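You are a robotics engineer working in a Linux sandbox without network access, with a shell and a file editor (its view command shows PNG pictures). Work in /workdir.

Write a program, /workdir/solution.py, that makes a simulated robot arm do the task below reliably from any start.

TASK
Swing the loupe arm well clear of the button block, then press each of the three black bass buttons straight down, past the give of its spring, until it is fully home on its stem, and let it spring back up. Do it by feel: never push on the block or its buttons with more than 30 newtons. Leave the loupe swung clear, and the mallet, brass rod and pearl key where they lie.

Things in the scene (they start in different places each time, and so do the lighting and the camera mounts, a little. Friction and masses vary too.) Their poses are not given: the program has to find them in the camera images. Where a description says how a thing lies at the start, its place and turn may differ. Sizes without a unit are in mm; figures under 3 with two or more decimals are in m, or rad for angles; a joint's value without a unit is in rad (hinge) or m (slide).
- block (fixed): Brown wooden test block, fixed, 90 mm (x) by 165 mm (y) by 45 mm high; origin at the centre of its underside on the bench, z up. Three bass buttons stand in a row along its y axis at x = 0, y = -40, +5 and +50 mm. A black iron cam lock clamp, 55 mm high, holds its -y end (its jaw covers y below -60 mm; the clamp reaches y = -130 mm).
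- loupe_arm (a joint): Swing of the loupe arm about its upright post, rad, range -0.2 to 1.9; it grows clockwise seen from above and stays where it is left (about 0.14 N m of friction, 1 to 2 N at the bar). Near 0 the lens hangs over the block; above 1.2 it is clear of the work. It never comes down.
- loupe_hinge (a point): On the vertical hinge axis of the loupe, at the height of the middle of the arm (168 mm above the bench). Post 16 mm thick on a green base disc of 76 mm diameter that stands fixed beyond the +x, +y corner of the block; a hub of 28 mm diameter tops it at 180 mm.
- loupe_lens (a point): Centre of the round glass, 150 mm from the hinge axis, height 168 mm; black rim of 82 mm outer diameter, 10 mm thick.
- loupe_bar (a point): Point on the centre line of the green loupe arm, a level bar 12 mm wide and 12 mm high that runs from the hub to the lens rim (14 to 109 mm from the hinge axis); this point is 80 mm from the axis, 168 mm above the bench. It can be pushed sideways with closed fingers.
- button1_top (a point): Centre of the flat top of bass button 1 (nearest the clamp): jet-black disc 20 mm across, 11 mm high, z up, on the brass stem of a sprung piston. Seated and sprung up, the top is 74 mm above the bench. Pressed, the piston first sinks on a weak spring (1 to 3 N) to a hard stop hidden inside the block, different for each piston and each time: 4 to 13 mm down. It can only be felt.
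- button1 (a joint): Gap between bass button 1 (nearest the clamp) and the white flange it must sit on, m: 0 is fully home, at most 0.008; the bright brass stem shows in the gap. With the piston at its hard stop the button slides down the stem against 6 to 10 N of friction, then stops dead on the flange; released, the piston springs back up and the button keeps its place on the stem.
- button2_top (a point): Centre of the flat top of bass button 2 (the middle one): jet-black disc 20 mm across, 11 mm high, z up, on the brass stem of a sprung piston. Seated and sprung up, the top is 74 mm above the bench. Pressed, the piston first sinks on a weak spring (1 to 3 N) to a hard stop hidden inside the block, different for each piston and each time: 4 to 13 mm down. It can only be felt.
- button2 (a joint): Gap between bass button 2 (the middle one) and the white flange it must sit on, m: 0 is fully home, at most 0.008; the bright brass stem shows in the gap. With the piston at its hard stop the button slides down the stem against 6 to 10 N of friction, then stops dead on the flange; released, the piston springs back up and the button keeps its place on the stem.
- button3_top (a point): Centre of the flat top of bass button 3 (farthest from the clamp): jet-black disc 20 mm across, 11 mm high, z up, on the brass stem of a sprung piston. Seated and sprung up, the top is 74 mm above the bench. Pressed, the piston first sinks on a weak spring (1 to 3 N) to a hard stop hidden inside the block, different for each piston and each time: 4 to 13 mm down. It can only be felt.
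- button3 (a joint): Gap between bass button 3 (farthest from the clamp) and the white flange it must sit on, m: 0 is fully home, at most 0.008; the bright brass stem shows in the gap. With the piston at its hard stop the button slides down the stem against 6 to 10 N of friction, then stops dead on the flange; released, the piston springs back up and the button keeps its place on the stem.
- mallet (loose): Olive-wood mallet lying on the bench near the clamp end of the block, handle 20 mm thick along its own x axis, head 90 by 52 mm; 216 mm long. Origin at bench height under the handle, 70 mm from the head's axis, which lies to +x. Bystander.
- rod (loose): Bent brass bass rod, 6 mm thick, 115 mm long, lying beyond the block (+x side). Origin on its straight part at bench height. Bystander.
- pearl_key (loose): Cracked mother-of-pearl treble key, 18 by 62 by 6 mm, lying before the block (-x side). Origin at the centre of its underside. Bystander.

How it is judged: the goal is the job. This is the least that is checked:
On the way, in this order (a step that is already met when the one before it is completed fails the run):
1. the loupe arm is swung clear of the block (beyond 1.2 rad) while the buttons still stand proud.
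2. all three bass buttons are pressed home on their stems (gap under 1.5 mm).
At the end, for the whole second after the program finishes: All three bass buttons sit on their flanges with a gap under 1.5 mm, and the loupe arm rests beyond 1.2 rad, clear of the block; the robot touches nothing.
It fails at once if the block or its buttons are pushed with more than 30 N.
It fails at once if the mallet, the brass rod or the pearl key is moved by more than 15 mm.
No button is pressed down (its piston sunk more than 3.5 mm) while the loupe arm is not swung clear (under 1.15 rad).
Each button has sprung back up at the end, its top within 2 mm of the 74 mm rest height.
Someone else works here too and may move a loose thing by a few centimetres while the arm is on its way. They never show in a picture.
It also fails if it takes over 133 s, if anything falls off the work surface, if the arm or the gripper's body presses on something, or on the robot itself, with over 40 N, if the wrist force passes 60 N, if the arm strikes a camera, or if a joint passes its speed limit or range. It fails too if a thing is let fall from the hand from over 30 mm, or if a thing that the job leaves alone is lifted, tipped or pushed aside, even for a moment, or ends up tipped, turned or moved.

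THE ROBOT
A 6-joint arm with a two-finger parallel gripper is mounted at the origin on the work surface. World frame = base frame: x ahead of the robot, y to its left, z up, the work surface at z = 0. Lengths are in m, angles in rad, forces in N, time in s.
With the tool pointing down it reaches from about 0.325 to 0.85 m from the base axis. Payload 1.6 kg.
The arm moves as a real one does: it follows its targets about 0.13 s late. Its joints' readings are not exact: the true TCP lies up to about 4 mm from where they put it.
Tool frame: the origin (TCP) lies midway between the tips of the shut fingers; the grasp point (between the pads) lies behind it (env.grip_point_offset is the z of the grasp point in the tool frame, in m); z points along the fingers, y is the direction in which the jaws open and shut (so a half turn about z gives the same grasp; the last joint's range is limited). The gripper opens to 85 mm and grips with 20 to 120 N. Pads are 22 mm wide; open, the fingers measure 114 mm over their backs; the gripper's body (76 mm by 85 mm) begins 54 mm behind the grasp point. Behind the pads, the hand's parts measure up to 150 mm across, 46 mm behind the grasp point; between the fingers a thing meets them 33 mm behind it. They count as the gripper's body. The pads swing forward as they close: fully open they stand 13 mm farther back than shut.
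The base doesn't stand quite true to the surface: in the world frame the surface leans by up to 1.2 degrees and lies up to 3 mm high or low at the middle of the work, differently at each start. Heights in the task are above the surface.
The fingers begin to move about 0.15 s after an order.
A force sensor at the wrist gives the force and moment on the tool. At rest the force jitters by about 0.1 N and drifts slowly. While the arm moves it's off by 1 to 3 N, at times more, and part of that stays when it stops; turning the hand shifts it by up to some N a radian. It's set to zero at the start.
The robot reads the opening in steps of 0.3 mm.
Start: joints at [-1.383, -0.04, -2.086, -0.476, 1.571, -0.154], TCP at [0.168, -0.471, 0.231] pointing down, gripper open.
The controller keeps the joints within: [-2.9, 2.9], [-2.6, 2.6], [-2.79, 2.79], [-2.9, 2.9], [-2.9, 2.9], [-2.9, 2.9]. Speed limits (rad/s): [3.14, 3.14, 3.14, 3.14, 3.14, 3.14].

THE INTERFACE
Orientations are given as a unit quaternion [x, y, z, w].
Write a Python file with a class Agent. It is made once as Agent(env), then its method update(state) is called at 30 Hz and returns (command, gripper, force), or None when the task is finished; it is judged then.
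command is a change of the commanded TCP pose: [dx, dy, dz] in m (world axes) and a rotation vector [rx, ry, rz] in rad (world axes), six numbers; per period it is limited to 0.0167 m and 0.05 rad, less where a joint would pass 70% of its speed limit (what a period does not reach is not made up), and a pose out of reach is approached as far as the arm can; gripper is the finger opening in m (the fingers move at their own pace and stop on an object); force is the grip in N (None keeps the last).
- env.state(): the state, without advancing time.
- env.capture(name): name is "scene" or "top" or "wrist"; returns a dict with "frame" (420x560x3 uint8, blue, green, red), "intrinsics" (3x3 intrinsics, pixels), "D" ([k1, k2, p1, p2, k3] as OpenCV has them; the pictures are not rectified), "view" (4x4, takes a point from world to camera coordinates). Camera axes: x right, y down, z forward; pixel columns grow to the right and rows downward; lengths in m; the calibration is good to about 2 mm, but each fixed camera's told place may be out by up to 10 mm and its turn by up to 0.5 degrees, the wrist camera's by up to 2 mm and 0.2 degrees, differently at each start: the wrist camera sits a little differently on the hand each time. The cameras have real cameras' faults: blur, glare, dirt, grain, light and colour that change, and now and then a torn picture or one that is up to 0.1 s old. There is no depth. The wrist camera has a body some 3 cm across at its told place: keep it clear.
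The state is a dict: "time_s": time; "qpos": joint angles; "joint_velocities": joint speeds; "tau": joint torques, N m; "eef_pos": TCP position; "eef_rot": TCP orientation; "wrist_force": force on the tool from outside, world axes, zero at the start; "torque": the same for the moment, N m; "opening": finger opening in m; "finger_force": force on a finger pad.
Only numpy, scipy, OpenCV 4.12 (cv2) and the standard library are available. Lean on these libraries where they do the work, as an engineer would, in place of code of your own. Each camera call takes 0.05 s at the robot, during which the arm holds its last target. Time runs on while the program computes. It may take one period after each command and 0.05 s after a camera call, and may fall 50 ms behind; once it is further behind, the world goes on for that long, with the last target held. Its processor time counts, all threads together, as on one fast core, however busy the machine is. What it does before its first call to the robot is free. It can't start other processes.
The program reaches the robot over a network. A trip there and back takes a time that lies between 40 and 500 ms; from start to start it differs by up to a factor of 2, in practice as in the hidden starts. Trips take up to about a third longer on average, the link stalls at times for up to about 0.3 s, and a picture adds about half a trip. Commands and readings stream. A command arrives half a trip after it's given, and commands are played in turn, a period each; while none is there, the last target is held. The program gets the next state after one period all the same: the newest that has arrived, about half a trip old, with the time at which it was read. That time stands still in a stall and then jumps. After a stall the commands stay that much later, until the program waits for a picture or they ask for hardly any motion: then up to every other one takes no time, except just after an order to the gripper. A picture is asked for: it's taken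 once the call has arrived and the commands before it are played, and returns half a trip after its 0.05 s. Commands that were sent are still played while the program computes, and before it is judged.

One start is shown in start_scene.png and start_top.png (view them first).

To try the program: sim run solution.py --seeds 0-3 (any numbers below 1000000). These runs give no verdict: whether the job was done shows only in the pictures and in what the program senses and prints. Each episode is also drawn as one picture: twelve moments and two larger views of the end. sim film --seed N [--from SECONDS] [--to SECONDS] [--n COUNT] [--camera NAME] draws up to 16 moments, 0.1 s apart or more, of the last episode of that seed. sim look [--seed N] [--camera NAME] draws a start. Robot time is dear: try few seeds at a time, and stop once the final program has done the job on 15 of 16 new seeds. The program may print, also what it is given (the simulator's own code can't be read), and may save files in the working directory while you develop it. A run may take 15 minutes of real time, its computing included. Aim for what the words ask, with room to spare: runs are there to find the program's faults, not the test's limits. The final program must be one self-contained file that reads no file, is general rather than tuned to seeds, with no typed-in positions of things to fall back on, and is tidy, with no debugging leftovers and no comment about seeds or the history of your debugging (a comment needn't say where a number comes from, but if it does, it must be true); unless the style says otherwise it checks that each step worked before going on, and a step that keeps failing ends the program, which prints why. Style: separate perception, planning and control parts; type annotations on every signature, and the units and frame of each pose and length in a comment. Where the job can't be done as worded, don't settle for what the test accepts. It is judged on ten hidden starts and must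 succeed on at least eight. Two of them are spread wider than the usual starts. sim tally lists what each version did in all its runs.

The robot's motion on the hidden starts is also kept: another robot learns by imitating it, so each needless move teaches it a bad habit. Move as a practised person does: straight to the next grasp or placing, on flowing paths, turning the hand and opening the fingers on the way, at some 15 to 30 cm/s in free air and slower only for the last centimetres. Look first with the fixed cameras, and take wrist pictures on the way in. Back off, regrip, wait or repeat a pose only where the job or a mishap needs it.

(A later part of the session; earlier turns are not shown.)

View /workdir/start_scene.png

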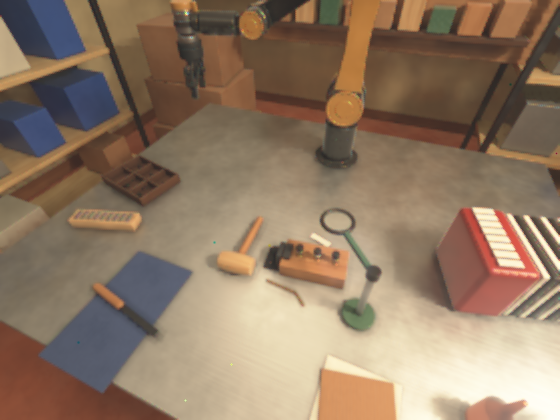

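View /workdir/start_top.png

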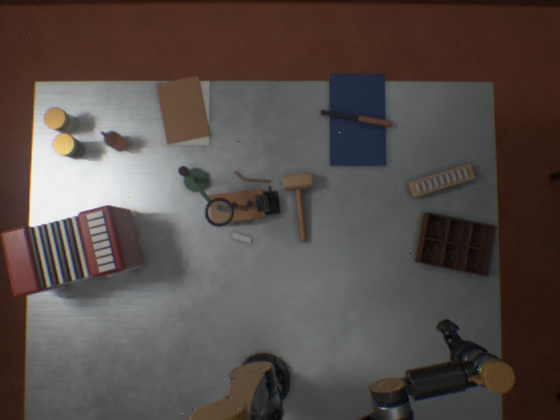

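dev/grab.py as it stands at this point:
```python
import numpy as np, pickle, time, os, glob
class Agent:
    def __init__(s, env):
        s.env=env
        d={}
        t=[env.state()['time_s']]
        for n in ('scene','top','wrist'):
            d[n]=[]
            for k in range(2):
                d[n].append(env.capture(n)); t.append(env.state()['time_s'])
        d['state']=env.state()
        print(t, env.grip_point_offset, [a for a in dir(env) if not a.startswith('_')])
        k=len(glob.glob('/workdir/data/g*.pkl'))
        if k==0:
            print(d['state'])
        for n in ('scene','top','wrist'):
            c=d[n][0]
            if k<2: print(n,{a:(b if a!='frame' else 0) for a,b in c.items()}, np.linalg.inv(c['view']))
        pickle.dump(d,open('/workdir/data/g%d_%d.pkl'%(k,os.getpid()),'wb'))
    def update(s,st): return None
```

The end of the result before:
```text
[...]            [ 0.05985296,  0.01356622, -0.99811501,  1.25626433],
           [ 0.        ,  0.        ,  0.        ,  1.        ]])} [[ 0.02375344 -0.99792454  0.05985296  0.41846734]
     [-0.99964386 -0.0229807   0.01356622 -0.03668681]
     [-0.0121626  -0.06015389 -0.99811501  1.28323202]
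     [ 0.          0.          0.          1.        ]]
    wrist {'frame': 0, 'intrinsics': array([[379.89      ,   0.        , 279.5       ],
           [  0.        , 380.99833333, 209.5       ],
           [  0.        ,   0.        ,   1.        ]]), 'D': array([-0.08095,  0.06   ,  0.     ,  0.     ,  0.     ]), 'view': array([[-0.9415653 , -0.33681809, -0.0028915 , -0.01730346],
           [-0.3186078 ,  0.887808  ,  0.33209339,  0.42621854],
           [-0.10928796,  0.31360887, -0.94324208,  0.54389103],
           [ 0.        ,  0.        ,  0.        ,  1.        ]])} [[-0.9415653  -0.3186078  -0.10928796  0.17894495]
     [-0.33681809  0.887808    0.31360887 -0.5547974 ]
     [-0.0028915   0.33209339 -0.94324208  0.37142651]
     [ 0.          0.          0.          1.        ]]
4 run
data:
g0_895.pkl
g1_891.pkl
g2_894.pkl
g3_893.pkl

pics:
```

```bash
cd /workdir; cat > dev/mont.py <<'E'
import pickle,glob,cv2,numpy as np,sys
fs=sorted(glob.glob('data/g*.pkl'))
def proj(c,p):
    V=c['view'];r,_=cv2.Rodrigues(V[:3,:3])
    return cv2.projectPoints(np.array(p,float).reshape(-1,3),r,V[:3,3],c['intrinsics'],c['D'])[0].reshape(-1,2)
rows=[]
for f in fs[int(sys.argv[1]):int(sys.argv[2])]:
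    d=pickle.load(open(f,'rb'));r=[]
    for n,h in(('scene',110),('top',75)):
        c=d[n][0];u,v=proj(c,[0.58,0.05,0.05])[0]
        r.append(cv2.resize(cv2.getRectSubPix(c['frame'],(int(h*2.6),2*h),(u,v)),(780,600),interpolation=cv2.INTER_CUBIC))
    rows.append(np.hstack(r))
cv2.imwrite('pics/m.png',np.vstack(rows))
E
python3 dev/mont.py 0 2; cp pics/m.png pics/m1.png; python3 dev/mont.py 2 4; sim look --seed 5 --camera wrist; sim look --seed 5; ls pics
```

View /workdir/pics/m1.png

View /workdir/pics/m.png

```text
picture: /workdir/pics/look_1.png
picture: /workdir/pics/look_2.png
look_1.png
look_2.png
m.png
m1.png
```

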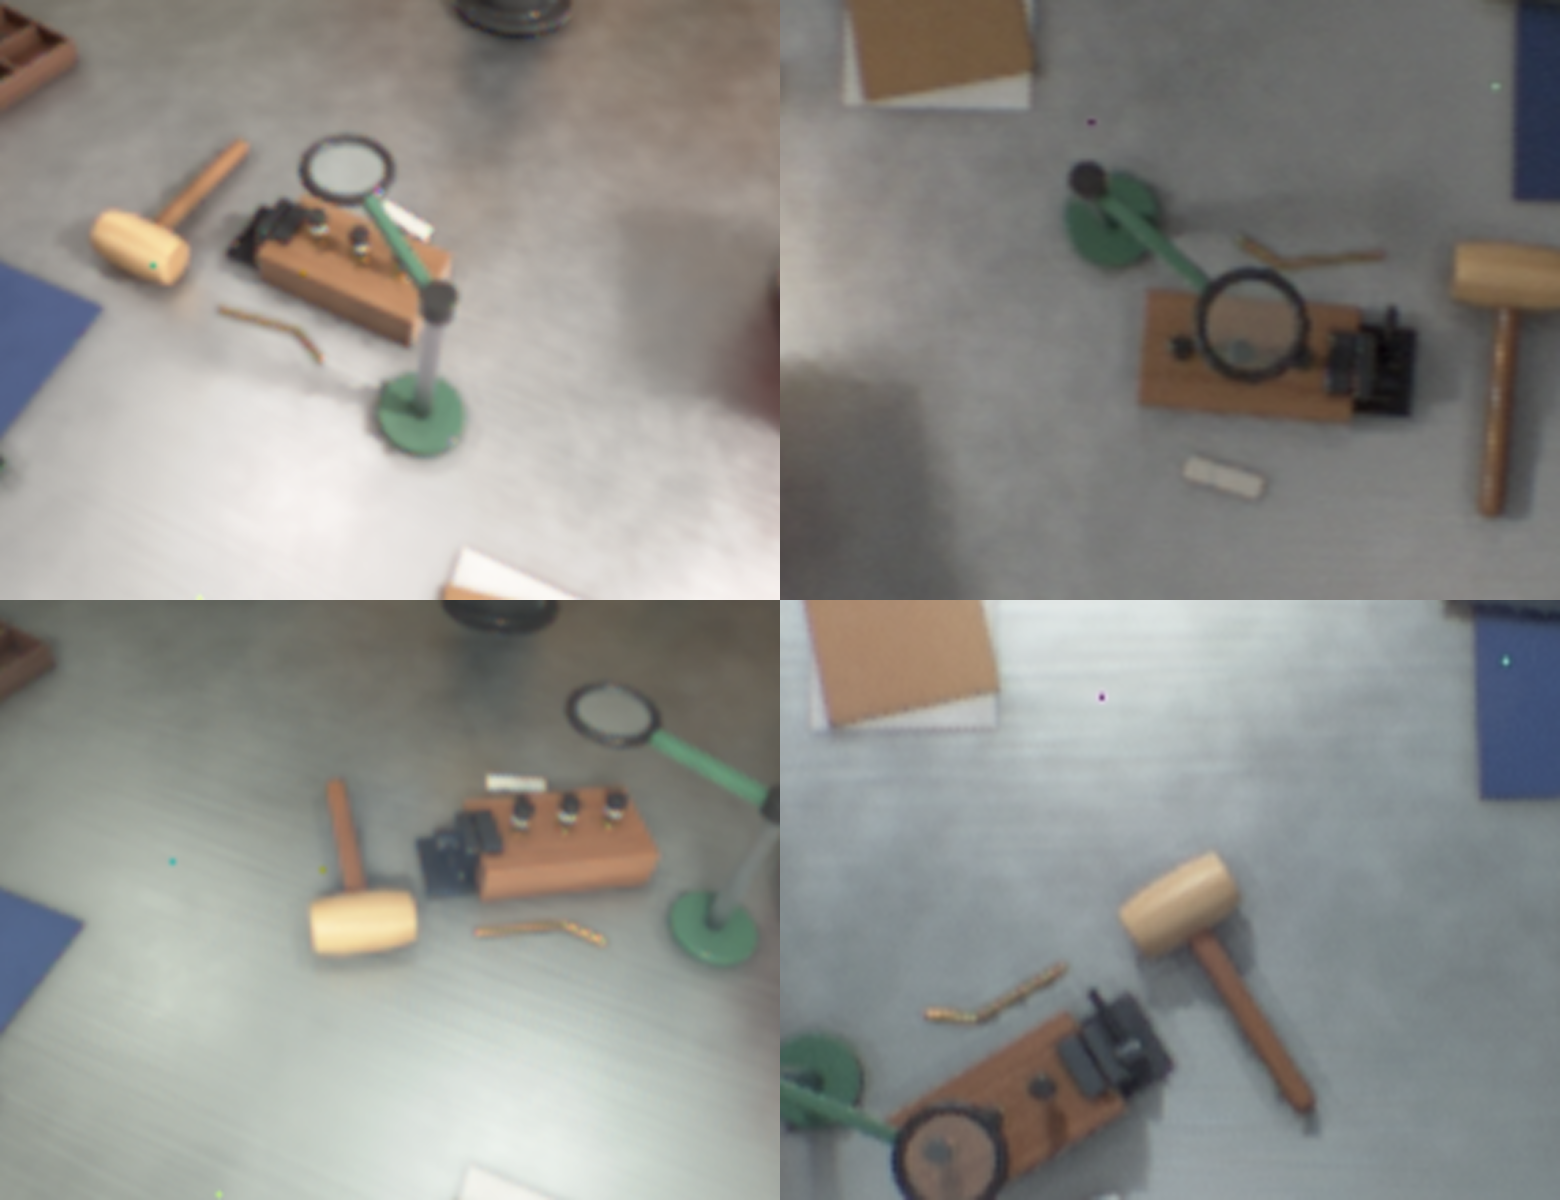

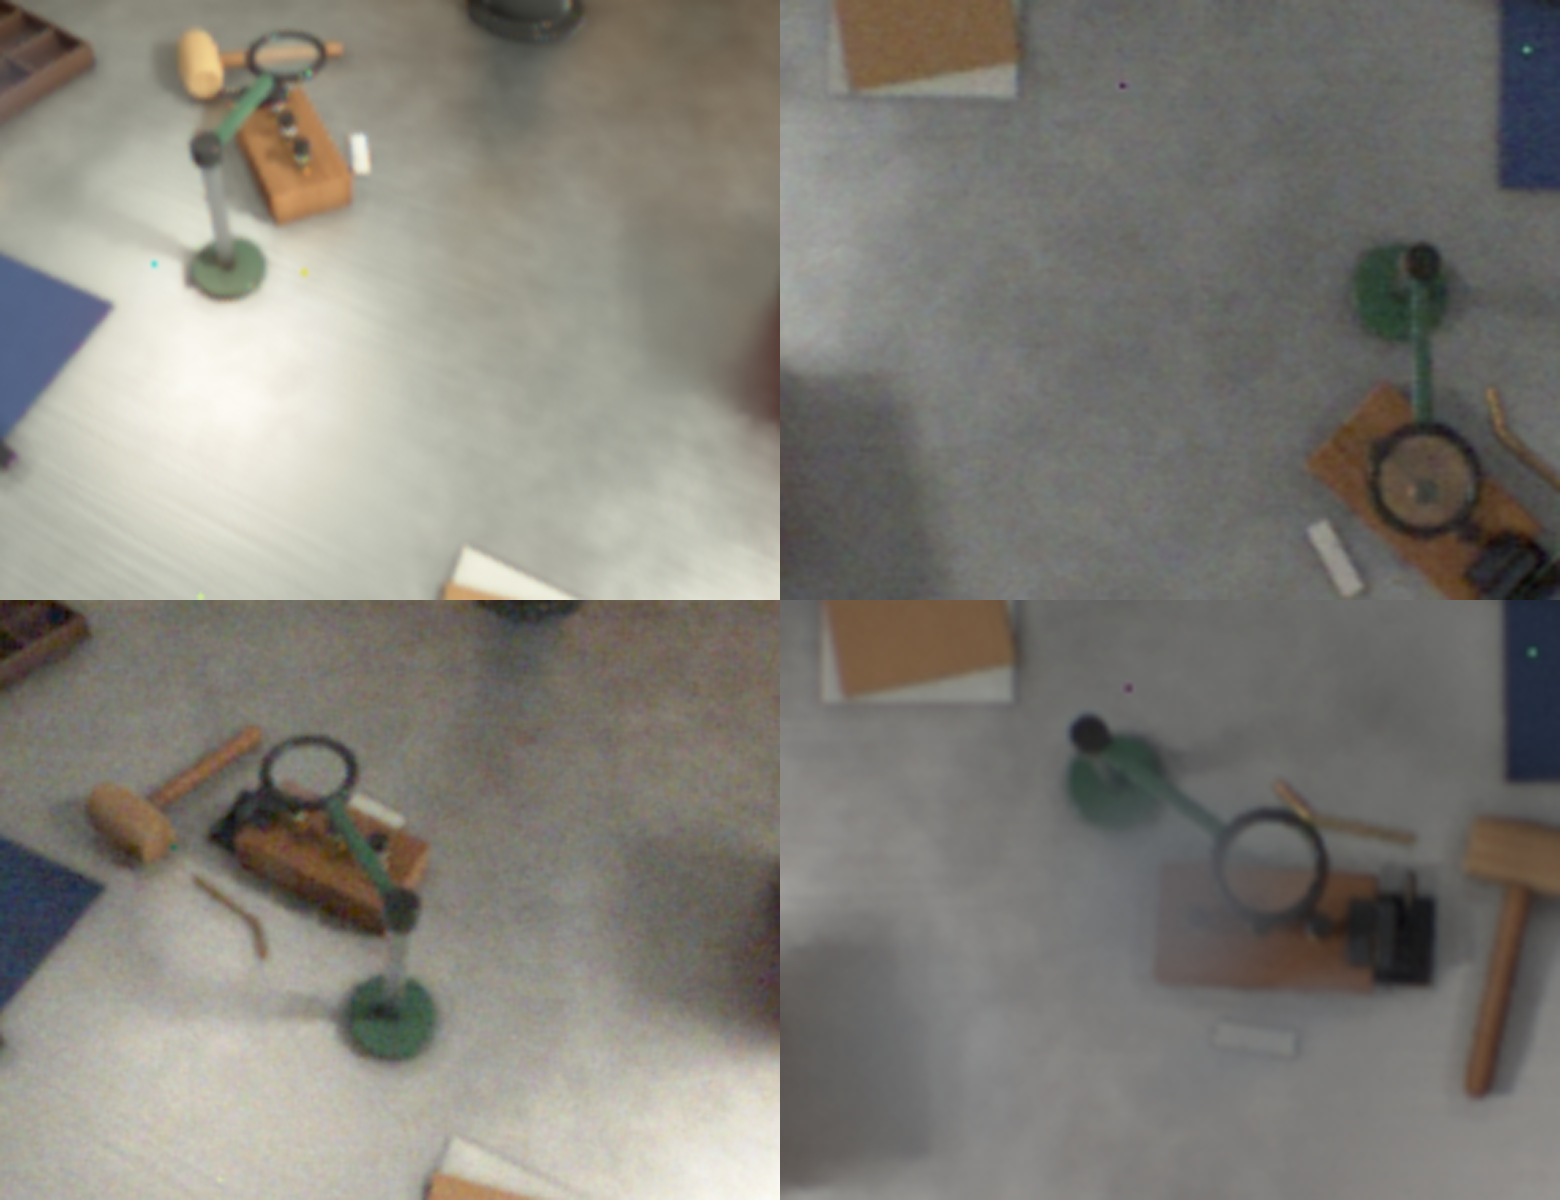

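View /workdir/pics/look_1.png

View /workdir/pics/look_2.png

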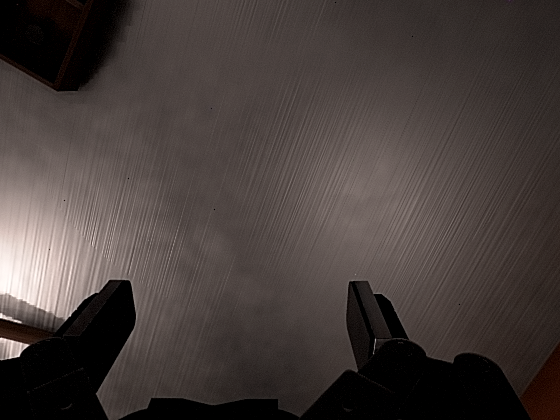

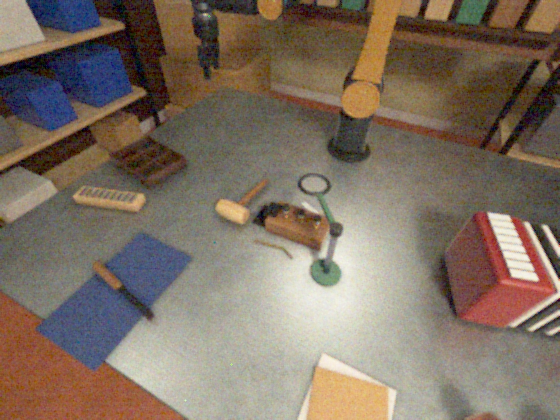

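```bash
cd /workdir; cat > dev/grab.py <<'E'
import numpy as np, pickle, os, hashlib
class Agent:
    def __init__(s, env):
        d={n:[env.capture(n)] for n in ('scene','top')}
        d['state']=env.state()
        h=hashlib.md5(d['top'][0]['view'].tobytes()).hexdigest()[:5]
        print(h,d['state']['time_s'])
        pickle.dump(d,open('/workdir/data/gx_%s.pkl'%h,'wb'))
    def update(s,st): return None
E
sim run dev/grab.py --seeds 4-19 | grep -v peaks | paste - - - ; cat > dev/mont.py <<'E'
import pickle,glob,cv2,numpy as np,sys
fs=sorted(glob.glob('data/g*.pkl'))
for n in('top','scene'):
    ims=[pickle.load(open(f,'rb'))[n][0]['frame'] for f in fs]
    ims=[i[90:330,60:420] if n=='top' else i[130:370,160:520] for i in ims]
    cv2.imwrite('pics/%s.png'%n,np.vstack([np.hstack(ims[i:i+4]) for i in range(0,20,4)]))
E
python3 dev/mont.py
```

View /workdir/pics/top.png

View /workdir/pics/scene.png

```text
seed 4: ran (2.68 s)	  printed:	    1affc 1.1667
seed 5: ran (2.49 s)	  printed:	    86758 1.0083
seed 6: ran (2.91 s)	  printed:	    118c5 1.3583
seed 7: ran (2.33 s)	  printed:	    47ff9 0.875
seed 8: ran (2.77 s)	  printed:	    1dfa3 1.2417
seed 9: ran (2.92 s)	  printed:	    977f9 1.3667
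seed 10: ran (2.79 s)	  printed:	    5fed3 1.2667
seed 11: ran (2.53 s)	  printed:	    893fb 1.05
seed 12: ran (2.81 s)	  printed:	    270b3 1.275
seed 13: ran (2.38 s)	  printed:	    d9575 0.9167
seed 14: ran (2.93 s)	  printed:	    8fe0a 1.375
seed 15: ran (2.89 s)	  printed:	    a9068 1.35
seed 16: ran (2.68 s)	  printed:	    b57f5 1.1667
seed 17: ran (2.93 s)	  printed:	    2c315 1.3667
seed 18: ran (2.93 s)	  printed:	    4fe62 1.3833
seed 19: ran (2.44 s)	  printed:	    9f088 0.9667
16 run
```

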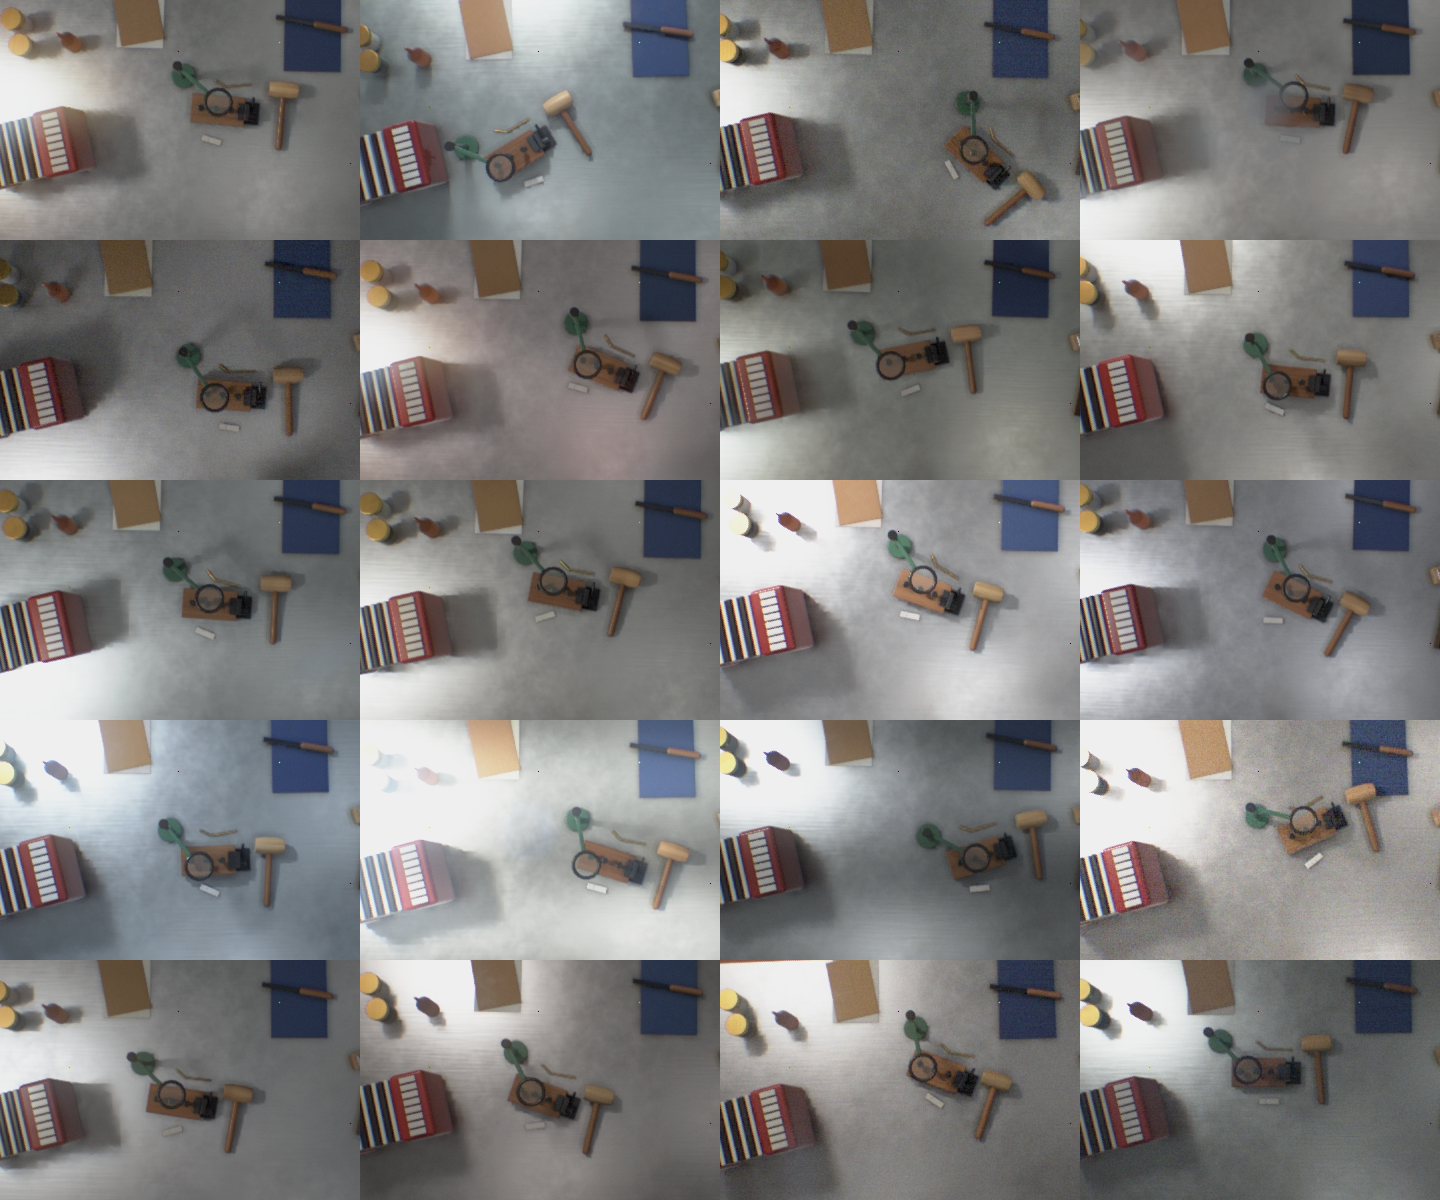

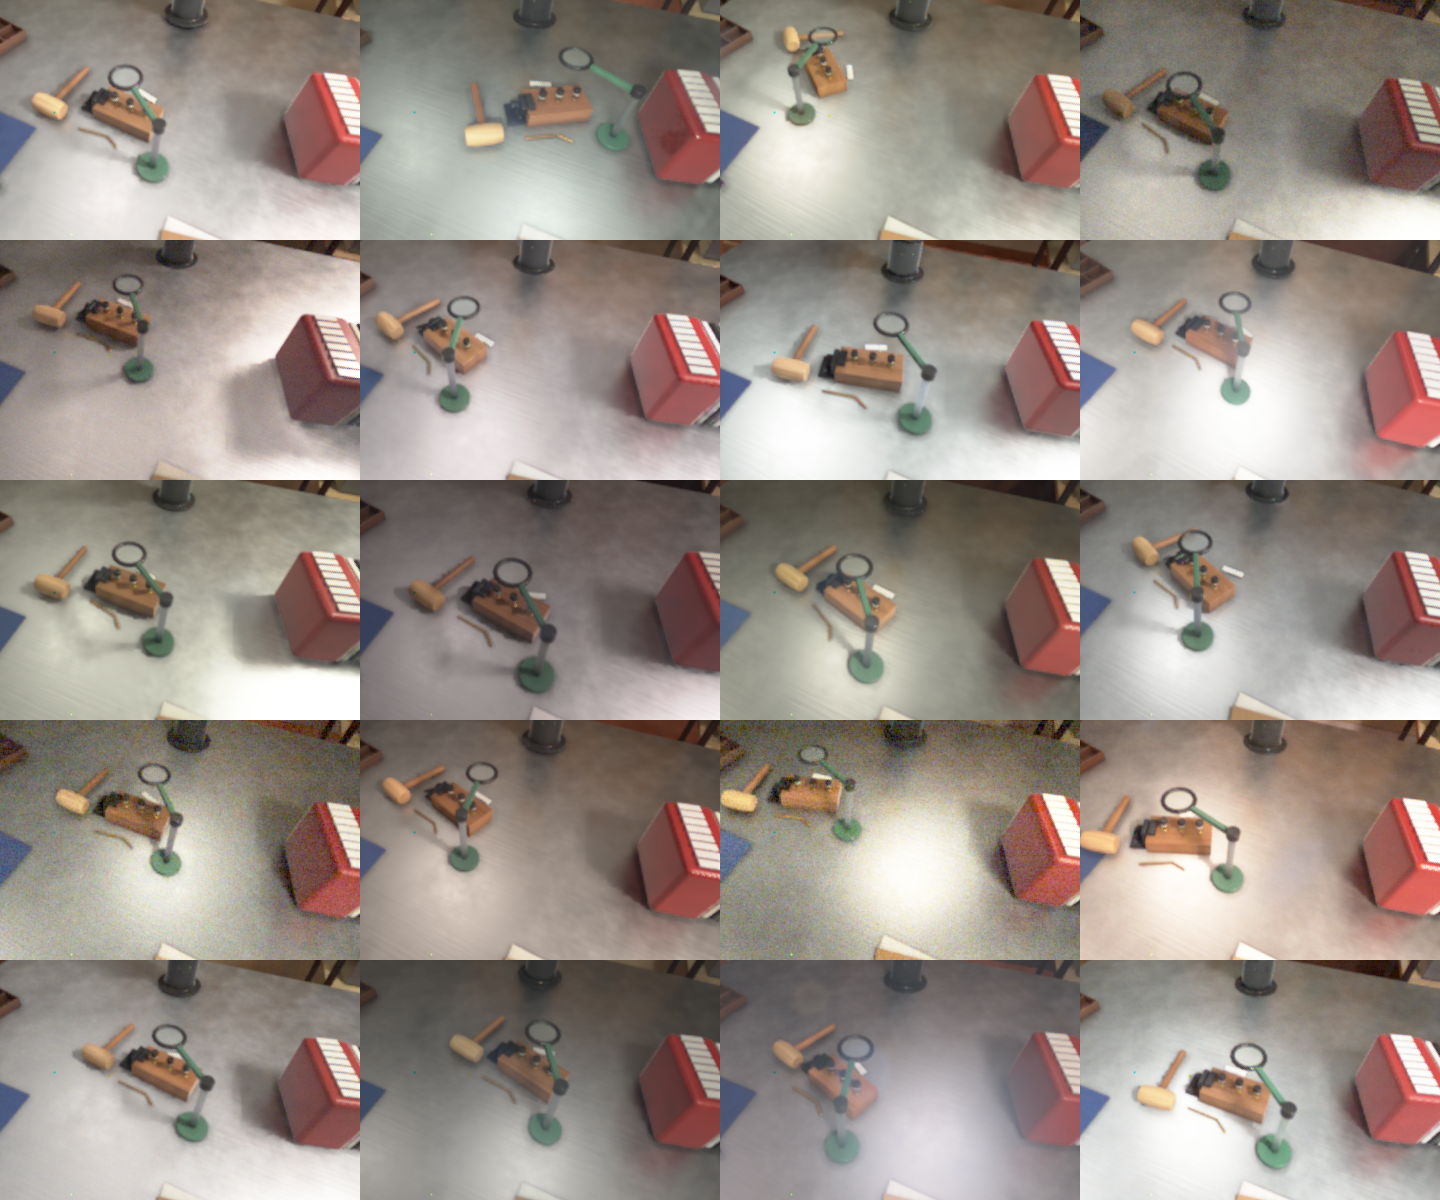

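```bash
cd /workdir; cat > dev/perc.py <<'E'
from __future__ import annotations
from dataclasses import dataclass
import cv2, numpy as np
from scipy.ndimage import map_coordinates
from scipy.optimize import least_squares
cv2.setNumThreads(1)
Array=np.ndarray
DARK,GREEN,BROWN=range(3)

def heading(a): return np.array([np.cos(a),np.sin(a)])
def turn2(a): return np.array([[np.cos(a),-np.sin(a)],[np.sin(a),np.cos(a)]])

class View:
    def __init__(self,shot,blur=0.8):
        K=shot['intrinsics']
        self.img=cv2.undistort(shot['frame'],K,shot['D'])
        self.P=K@shot['view'][:3]
        self.eye=np.linalg.inv(shot['view'])[:3,3]
        sm=cv2.GaussianBlur(self.img.astype(np.float32),(0,0),blur)
        floor=0.08*np.median(sm[::4,::4])+1
        lg=np.log(sm+floor)
        dark=-np.log(sm.mean(axis=2)+floor)
        ch=lg-lg.mean(axis=2,keepdims=True)
        ch-=np.median(ch[::4,::4].reshape(-1,3),axis=0)
        b,g,r=cv2.split(ch)
        green=np.clip(np.minimum(g-r,3*(g-b)),0,0.5)*2
        brown=np.clip(r-(g+b)/2,0,0.7)*1.5
        self.cues=np.stack([dark,green,brown])
    def project(self,p):
        q=p@self.P[:,:3].T+self.P[:,3]
        return q[...,:2]/q[...,2:]
    def plan(self,cue,z,corner,step,n):
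        H=self.P@np.array([[0,step,corner[0]],[step,0,corner[1]],[0,0,z],[0,0,1]])
        return cv2.warpPerspective(self.cues[cue],H,(n,n),flags=cv2.INTER_LINEAR|cv2.WARP_INVERSE_MAP,borderValue=np.nan)

# rows: x,y,nx,ny,zlow,zhigh,cue
def arc(c,r,z,cue,n,span=(0,2*np.pi),sign=1):
    a=span[0]+(np.arange(n)+.5)/n*(span[1]-span[0]);u=heading(a).T
    return np.column_stack([np.array(c)+r*u,sign*u,np.tile([*z,cue],(n,1))])
def line(a,b,z,cue,n):
    d=np.subtract(b,a);nrm=np.array([d[1],-d[0]])/np.linalg.norm(d)
    return np.column_stack([np.linspace(a,b,n),np.tile([*nrm,*z,cue],(n,1))])
BASE=arc((0,0),.038,(0,.012),GREEN,24)
ZB=(.162,.174);ZR=(.163,.173)
LOUPE=np.vstack([BASE,arc((0,0),.014,(.156,.180),DARK,10,(.8,2*np.pi-.8)),
  line((.02,-.006),(.104,-.006),ZB,GREEN,12),line((.104,.006),(.02,.006),ZB,GREEN,12),
  arc((.15,0),.041,ZR,DARK,24,(-2.8,2.8)),arc((.15,0),.034,ZR,DARK,24,sign=-1)])
ZK=(0,.045)
BLOCK=np.vstack([line((.045,-.07),(.045,.078),ZK,BROWN,20),line((.04,.0825),(-.04,.0825),ZK,BROWN,16),line((-.045,.078),(-.045,-.07),ZK,BROWN,20)]
  +[arc((0,y),.010,(.068,.079),DARK,10) for y in(-.04,.005,.05)])

def place(model,pose,eye):
    R=turn2(pose[3]);xy=model[:,:2]@R.T+pose[:2];n=model[:,2:4]@R.T
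    facing=((eye[:2]-xy)*n).sum(1)>0
    return np.column_stack([xy,np.where(facing,model[:,4],model[:,5])+pose[2]]),n

def search(view,model,guess,reach,yaws,step,probe=.004,cap=.35):
    half=int(round(reach/step));margin=int((np.hypot(*model[:,:2].T).max()+probe)/step)+2
    n=2*(half+margin)+1;corner=guess[:2]-(half+margin)*step
    maps={};best=(-np.inf,None);w=2*half+1
    for yaw in yaws:
        pts,nr=place(model,np.array([*guess[:3],yaw]),view.eye)
        cells=[np.rint((pts[:,:2]+s*probe*nr-corner)/step).astype(int)-half for s in(-1,1)]
        tot=np.zeros((w,w),np.float32)
        for (i,j),(k,l),z,cue in zip(*cells,pts[:,2],model[:,6].astype(int)):
            if (cue,z) not in maps: maps[cue,z]=view.plan(cue,z,corner,step,n)
            m=maps[cue,z]
            tot+=np.fmin(np.fmax(m[i:i+w,j:j+w]-m[k:k+w,l:l+w],0),cap)
        i,j=np.unravel_index(tot.argmax(),tot.shape)
        if tot[i,j]>best[0]: best=(tot[i,j],np.array([guess[0]+(i-half)*step,guess[1]+(j-half)*step,guess[2],yaw]))
    return best[1],best[0]/cap/len(model)

def coarse(v):
    p,s0=search(v,BASE,np.array([.58,0,0,0.]),.4,[0],.004,.006)
    p,s1=search(v,LOUPE,p,.008,np.arange(0,2*np.pi,.05),.002)
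    lens=p[:2]+.15*heading(p[3])
    b,s2=search(v,BLOCK,np.array([*lens,0,0]),.075,p[3]+2.3+np.arange(-.7,.7,.05),.0025)
    return p,b,(s0,s1,s2)
def draw(v,model,pose,img,k,col=(0,255,255)):
    for u in v.project(place(model,pose,v.eye)[0]): cv2.circle(img,tuple(np.rint((u+.5)*k-.5).astype(int)),1,col,-1)
E
cat > dev/t1.py <<'E'
import sys;sys.path.insert(0,'dev')
from perc import *
import pickle,glob,time
np.set_printoptions(precision=3,suppress=True,linewidth=200)
ims=[]
for f in sorted(glob.glob('data/g*.pkl')):
    d=pickle.load(open(f,'rb'))
    for n in('top','scene'):
        t=time.time();v=View(d[n][0]);p,b,s=coarse(v);t=time.time()-t
        rel=(p[:2]-b[:2])@turn2(b[3]);w=lambda a:(a+np.pi)%(2*np.pi)-np.pi
        print(f[5:13],n[:3],p[[0,1]],'%.2f'%w(p[3]),b[:2],'%.2f'%w(b[3]),np.array(s),'rel',rel,'%.2f'%w(p[3]-b[3]),'%.2fs'%t)
        im=cv2.resize(v.img,None,fx=2,fy=2);draw(v,LOUPE,p,im,2);draw(v,BLOCK,b,im,2,(255,255,0))
        c=v.project(np.array([*(p[:2]+b[:2])/2,.08]))*2
        ims.append(cv2.getRectSubPix(im,(240,280),tuple(c)))
cv2.imwrite('pics/m.png',np.vstack([np.hstack(ims[i:i+8]) for i in range(0,40,8)]))
E
python3 dev/t1.py
```

View /workdir/pics/m.png

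```text
g0_895.p top [0.646 0.098] -2.28 [ 0.54  -0.013] -0.03 [0.821 0.747 0.742] rel [0.102 0.114] -2.25 0.13s
g0_895.p sce [0.646 0.108] -2.28 [ 0.54  -0.006] -0.08 [0.858 0.735 0.458] rel [0.096 0.122] -2.20 0.13s
g1_891.p top [0.45  0.332] -1.98 [0.417 0.18 ] 0.52 [0.923 0.708 0.65 ] rel [0.104 0.116] -2.50 0.12s
g1_891.p sce [0.462 0.32 ] -1.93 [0.431 0.165] 0.52 [0.882 0.65  0.738] rel [0.103 0.12 ] -2.45 0.12s
g2_894.p top [ 0.594 -0.128] -3.08 [ 0.432 -0.149] -0.73 [0.889 0.741 0.761] rel [0.106 0.124] -2.35 0.12s
g2_894.p sce [ 0.59  -0.124] -3.13 [ 0.428 -0.14 ] -0.73 [0.478 0.579 0.752] rel [0.11  0.121] -2.40 0.12s
g3_893.p top [0.674 0.094] -2.18 [ 0.555 -0.091] -0.08 [0.557 0.498 0.357] rel [0.103 0.194] -2.10 0.12s
g3_893.p sce [0.656 0.088] -2.18 [ 0.54 -0.03] -0.03 [0.793 0.778 0.583] rel [0.112 0.122] -2.15 0.12s
gx_118c5 top [0.546 0.052] -2.53 [ 0.425 -0.061] -0.03 [0.852 0.754 0.704] rel [0.117 0.117] -2.50 0.12s
gx_118c5 sce [0.546 0.054] -2.53 [ 0.428 -0.059] -0.03 [0.845 0.756 0.594] rel [0.114 0.117] -2.50 0.12s
gx_1affc top [ 0.654 -0.004] -2.88 [ 0.509 -0.077] -0.33 [0.891 0.753 0.619] rel [0.113 0.117] -2.55 0.12s
gx_1affc sce [ 0.648 -0.01 ] -2.88 [ 0.508 -0.083] -0.33 [0.874 0.802 0.535] rel [0.108 0.115] -2.55 0.12s
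gx_1dfa3 top [0.604 0.192] -2.33 [0.525 0.051] 0.22 [0.822 0.706 0.734] rel [0.107 0.121] -2.55 0.12s
gx_1dfa3 sce [0.612 0.196] -2.33 [0.533 0.053] 0.22 [0.833 0.683 0.743] rel [0.108 0.123] -2.55 0.12s
gx_270b3 top [0.578 0.102] -2.63 [ 0.462 -0.004] -0.08 [0.794 0.723 0.649] rel [0.107 0.115] -2.55 0.12s
gx_270b3 sce [0.58  0.104] -2.58 [ 0.465 -0.01 ] -0.08 [0.247 0.366 0.271] rel [0.105 0.124] -2.50 0.12s
gx_2c315 top [0.598 0.134] -2.23 [0.493 0.021] -0.03 [0.826 0.687 0.756] rel [0.101 0.117] -2.20 0.12s
gx_2c315 sce [0.61  0.126] -2.23 [0.508 0.01 ] -0.03 [0.87  0.742 0.62 ] rel [0.098 0.119] -2.20 0.12s
gx_47ff9 top [0.67  0.156] -2.38 [0.551 0.05 ] -0.13 [0.931 0.676 0.699] rel [0.104 0.121] -2.25 0.12s
gx_47ff9 sce [0.662 0.16 ] -2.38 [0.543 0.057] -0.13 [0.918 0.797 0.464] rel [0.104 0.118] -2.25 0.12s
gx_4fe62 top [0.676 0.116] -2.53 [0.533 0.038] -0.33 [0.888 0.73  0.792] rel [0.11  0.121] -2.20 0.12s
gx_4fe62 sce [0.676 0.116] -2.53 [0.535 0.038] -0.33 [0.495 0.645 0.437] rel [0.107 0.12 ] -2.20 0.12s
gx_5fed3 top [0.662 0.038] -2.63 [ 0.518 -0.02 ] -0.43 [0.815 0.72  0.819] rel [0.106 0.113] -2.20 0.12s
gx_5fed3 sce [0.662 0.044] -2.63 [ 0.518 -0.017] -0.43 [0.792 0.747 0.686] rel [0.105 0.115] -2.20 0.12s
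gx_86758 top [0.552 0.114] -2.43 [ 0.456 -0.006] 0.02 [0.756 0.688 0.632] rel [0.098 0.118] -2.45 0.12s
gx_86758 sce [0.552 0.11 ] -2.43 [ 0.456 -0.013] 0.07 [0.6   0.705 0.729] rel [0.104 0.116] -2.50 0.12s
gx_893fb top [ 0.588 -0.01 ] -2.93 [ 0.454 -0.101] -0.33 [0.651 0.58  0.535] rel [0.097 0.13 ] -2.60 0.12s
gx_893fb sce [ 0.598 -0.012] -2.93 [ 0.464 -0.106] -0.33 [0.631 0.628 0.652] rel [0.096 0.132] -2.60 0.12s
gx_8fe0a top [0.514 0.   ] -2.03 [ 0.45  -0.147] 0.32 [0.967 0.772 0.704] rel [0.107 0.119] -2.35 0.11s
gx_8fe0a sce [ 0.516 -0.004] -2.03 [ 0.459 -0.153] 0.32 [0.722 0.598 0.608] rel [0.101 0.124] -2.35 0.12s
gx_977f9 top [0.624 0.1  ] -1.83 [ 0.57  -0.055] 0.42 [0.676 0.725 0.676] rel [0.112 0.12 ] -2.25 0.12s
gx_977f9 sce [0.612 0.102] -1.83 [ 0.556 -0.058] 0.37 [0.803 0.731 0.64 ] rel [0.11  0.129] -2.20 0.12s
gx_9f088 top [0.592 0.202] -2.33 [0.473 0.096] -0.13 [0.612 0.56  0.725] rel [0.103 0.121] -2.20 0.11s
gx_9f088 sce [0.574 0.202] -2.28 [0.456 0.091] -0.13 [0.892 0.793 0.729] rel [0.102 0.126] -2.15 0.11s
gx_a9068 top [0.602 0.188] -2.63 [0.466 0.115] -0.33 [0.733 0.696 0.66 ] rel [0.105 0.113] -2.30 0.11s
gx_a9068 sce [0.604 0.184] -2.63 [0.468 0.108] -0.33 [0.441 0.616 0.383] rel [0.104 0.116] -2.30 0.12s
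gx_b57f5 top [0.706 0.048] -2.93 [ 0.564 -0.018] -0.38 [0.808 0.687 0.732] rel [0.107 0.114] -2.55 0.12s
gx_b57f5 sce [0.72  0.064] -2.93 [ 0.578 -0.002] -0.38 [0.576 0.423 0.362] rel [0.107 0.114] -2.55 0.12s
gx_d9575 top [0.656 0.226] -2.33 [0.555 0.1  ] -0.03 [0.598 0.579 0.441] rel [0.097 0.129] -2.30 0.12s
gx_d9575 sce [0.644 0.22 ] -2.33 [0.543 0.094] -0.03 [0.924 0.896 0.767] rel [0.097 0.129] -2.30 0.12s
```

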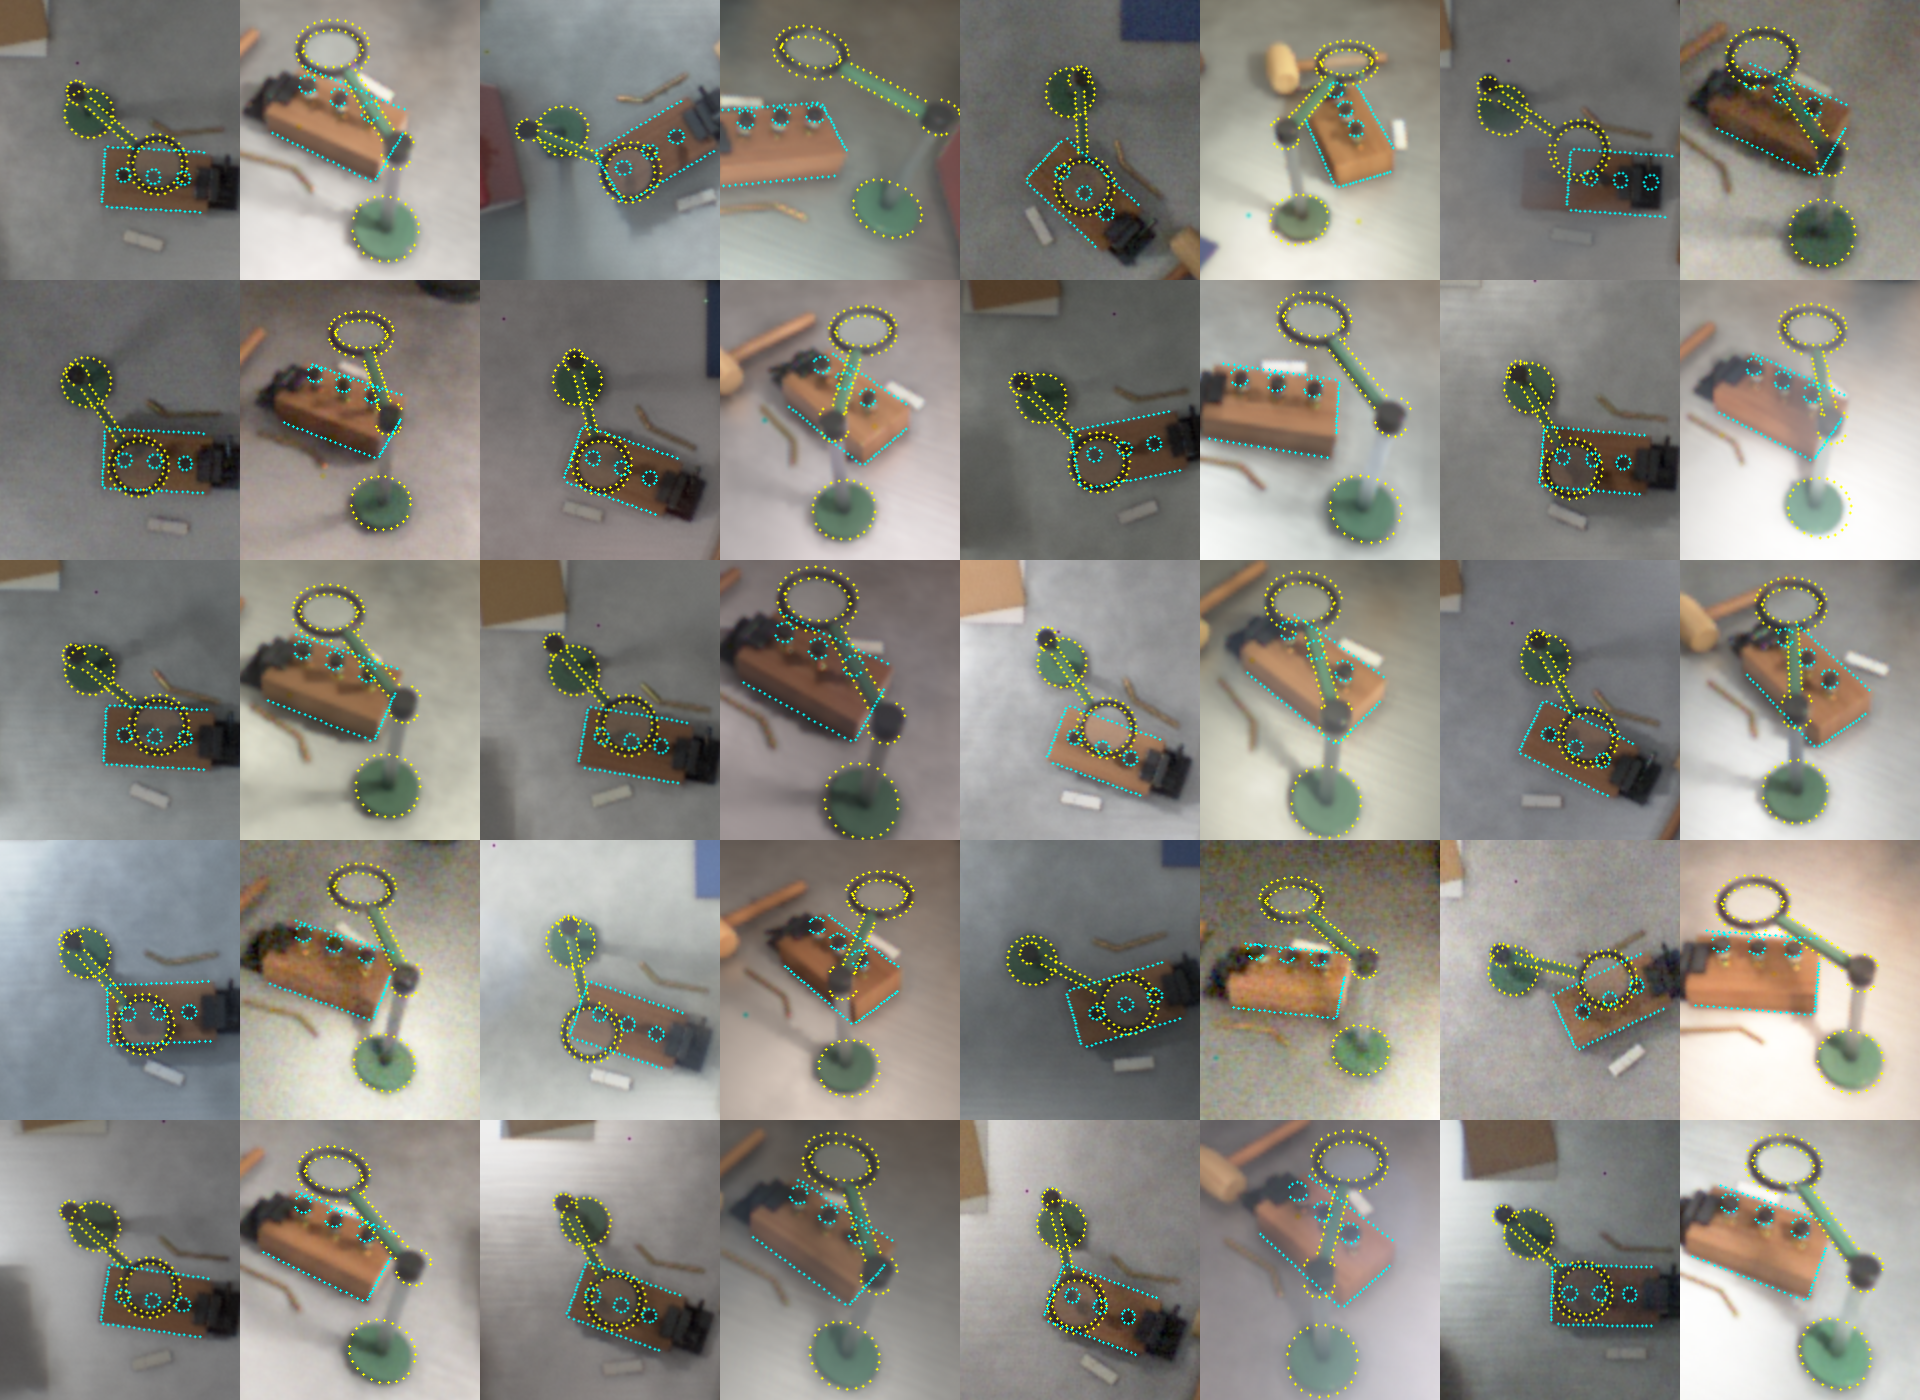

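```bash
cd /workdir; cat dev/perc.py > dev/probe.py; cat >> dev/probe.py <<'E'

import pickle,hashlib
from scipy.spatial.transform import Rotation as Rot
DT=1/30
def down(yaw): return Rot.from_euler('xz',[np.pi,yaw])
class Agent:
    def __init__(s,env):
        s.env=env;s.st=env.state();s.cmd=s.st['eef_pos'].copy();s.rot=Rot.from_quat(s.st['eef_rot'])
        s.log=[];s.pics=[];s.tag='';s.g=s.run()
    def cap(s,n):
        c=s.env.capture(n);s.pics.append((n,c,s.env.state(),s.cmd.copy()));return View(c)
    def update(s,st):
        s.st=st
        d=next(s.g,None)
        if d is None:
            h=hashlib.md5(s.pics[0][1]['view'].tobytes()).hexdigest()[:5]
            pickle.dump((s.log,s.pics),open('/workdir/data/p_%s.pkl'%h,'wb'));print(h);return None
        s.cmd=s.cmd+d[:3];s.rot=Rot.from_rotvec(d[3:])*s.rot
        s.log.append((s.tag,s.cmd.copy(),st))
        return d,0.0,60.
    def move(s,legs,rot=None):
        p=s.cmd;T=[0];P=[p]
        for q,v in legs: T.append(T[-1]+np.linalg.norm(q-P[-1])/v);P.append(q)
        t=np.linspace(0,T[-1],int(T[-1]/DT)+2);P=np.array(P)
        X=np.column_stack([np.interp(t,T,P[:,i]) for i in range(3)]+[np.outer(t/T[-1],(rot*s.rot.inv()).as_rotvec() if rot is not None else np.zeros(3))])
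        w=np.hanning(15);w/=w.sum()
        for d in np.column_stack([np.convolve(c,w) for c in np.diff(X,axis=0).T]): yield d
    def run(s):
        r=[coarse(s.cap(n)) for n in('top','scene')]
        p,b,_=max(r,key=lambda a:a[2][1]+a[2][2])
        def at(p,r,a,l,z): return np.array([*(p[:2]+r*heading(a)+l*heading(a+np.pi/2)),z])
        s.tag='fly'
        yield from s.move([(at(p,.09,p[3],.05,.26),.28)],down(b[3]))
        v=s.cap('wrist')
        p,q=search(v,LOUPE,p,.03,p[3]+np.arange(-.12,.12,.02),.002,.003);print(p,q)
        b,q=search(v,BLOCK,b,.03,b[3]+np.arange(-.12,.12,.02),.002,.003);print(b,q)
        d=b[:2]-p[:2];zero=p[3]+(np.arctan2(d[1],d[0])-p[3]+np.pi)%(2*np.pi)-np.pi
        print('zero',zero,'start',zero-p[3])
        s.tag='swing'
        legs=[(at(p,.07,p[3],.035,.20),.2),(at(p,.07,p[3],.035,.153),.15)]+[(at(p,.07,a,.017,.153),.1) for a in np.linspace(p[3],zero-1.65,16)]
        yield from s.move(legs)
        s.tag='stop';a=zero-1.65;f0=None
        for k in range(900):
            if k==25:f0=s.st['wrist_force'].copy()
            if f0 is not None and np.linalg.norm(s.st['wrist_force']-f0)>5: break
            a-=.04*DT
            yield np.r_[at(p,.07,a,.017,.153)-s.cmd,0,0,0]
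            if zero-a>2.15:break
        print('stop at',zero-a,s.st['wrist_force'])
        B=lambda y,z:np.array([*(b[:2]+turn2(b[3])@[0,y]),z])
        u=B(.05,.16)-s.cmd
        s.tag='away'
        yield from s.move([(s.cmd+u*.45,.15)])
        v=s.cap('wrist')
        b,q=search(v,BLOCK,b,.01,b[3]+np.arange(-.04,.04,.01),.001,.002);print(b,q)
        for i,y in enumerate((.05,.005,-.04)):
            s.tag='to%d'%i
            yield from s.move([(np.r_[s.cmd[:2],max(.1,s.cmd[2])],.1),(B(y,.1),.15),(B(y,.086),.05)])
            s.tag='press%d'%i
            f0=s.st['wrist_force'][2]
            while s.st['wrist_force'][2]-f0<14 and s.cmd[2]>.052:
                yield np.array([0,0,-DT*(.003 if s.cmd[2]>.076 else .0012),0,0,0])
            s.tag='hold%d'%i
            for k in range(25): yield np.zeros(6)
        s.tag='up'
        yield from s.move([(B(-.04,.1),.08),(B(-.02,.13),.15)])
        s.cap('wrist');s.cap('scene')
E
sim run dev/probe.py --seeds 4-5; ls pics
```

```text
seed 4: ran (58.62 s, 0.36 s of it while the program computed)
  peaks (forces smoothed over 0.04 s; joint_speed as a share of its limit): {'wrist_N': 29.71, 'joint_speed': 0.19}
  printed:
    [ 0.656 -0.006  0.     3.38 ] 0.6835604
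    [ 0.51498027 -0.07733117  0.          5.89      ] 0.79457724
    zero 3.6098886113304047 start 0.2298886113304044
    stop at 2.000666666666686 [-4.62547952 -3.95775299  2.22154772]
    [ 0.51598027 -0.08033117  0.          5.92      ] 0.6731993
    1affc
seed 5: ran (72.38 s, 0.33 s of it while the program computed)
  peaks (forces smoothed over 0.04 s; joint_speed as a share of its limit): {'wrist_N': 29.93, 'joint_speed': 0.22}
  printed:
    [0.552 0.11  0.    3.83 ] 0.71822405
    [ 0.45759014 -0.00709377  0.          6.29      ] 0.8491808
    zero 4.033833104436409 start 0.20383310443640923
    stop at 2.0713333333332935 [-5.84227453 -6.34840876  2.90747141]
    [ 0.45659014 -0.00909377  0.          6.31      ] 0.8272667
    86758
seed 4 drawn, picture: /workdir/pics/film_22_4.png
seed 5 drawn, picture: /workdir/pics/film_22_5.png
2 run
film_22_4.png
film_22_5.png
look_1.png
look_2.png
m.png
m1.png
scene.png
top.png
```

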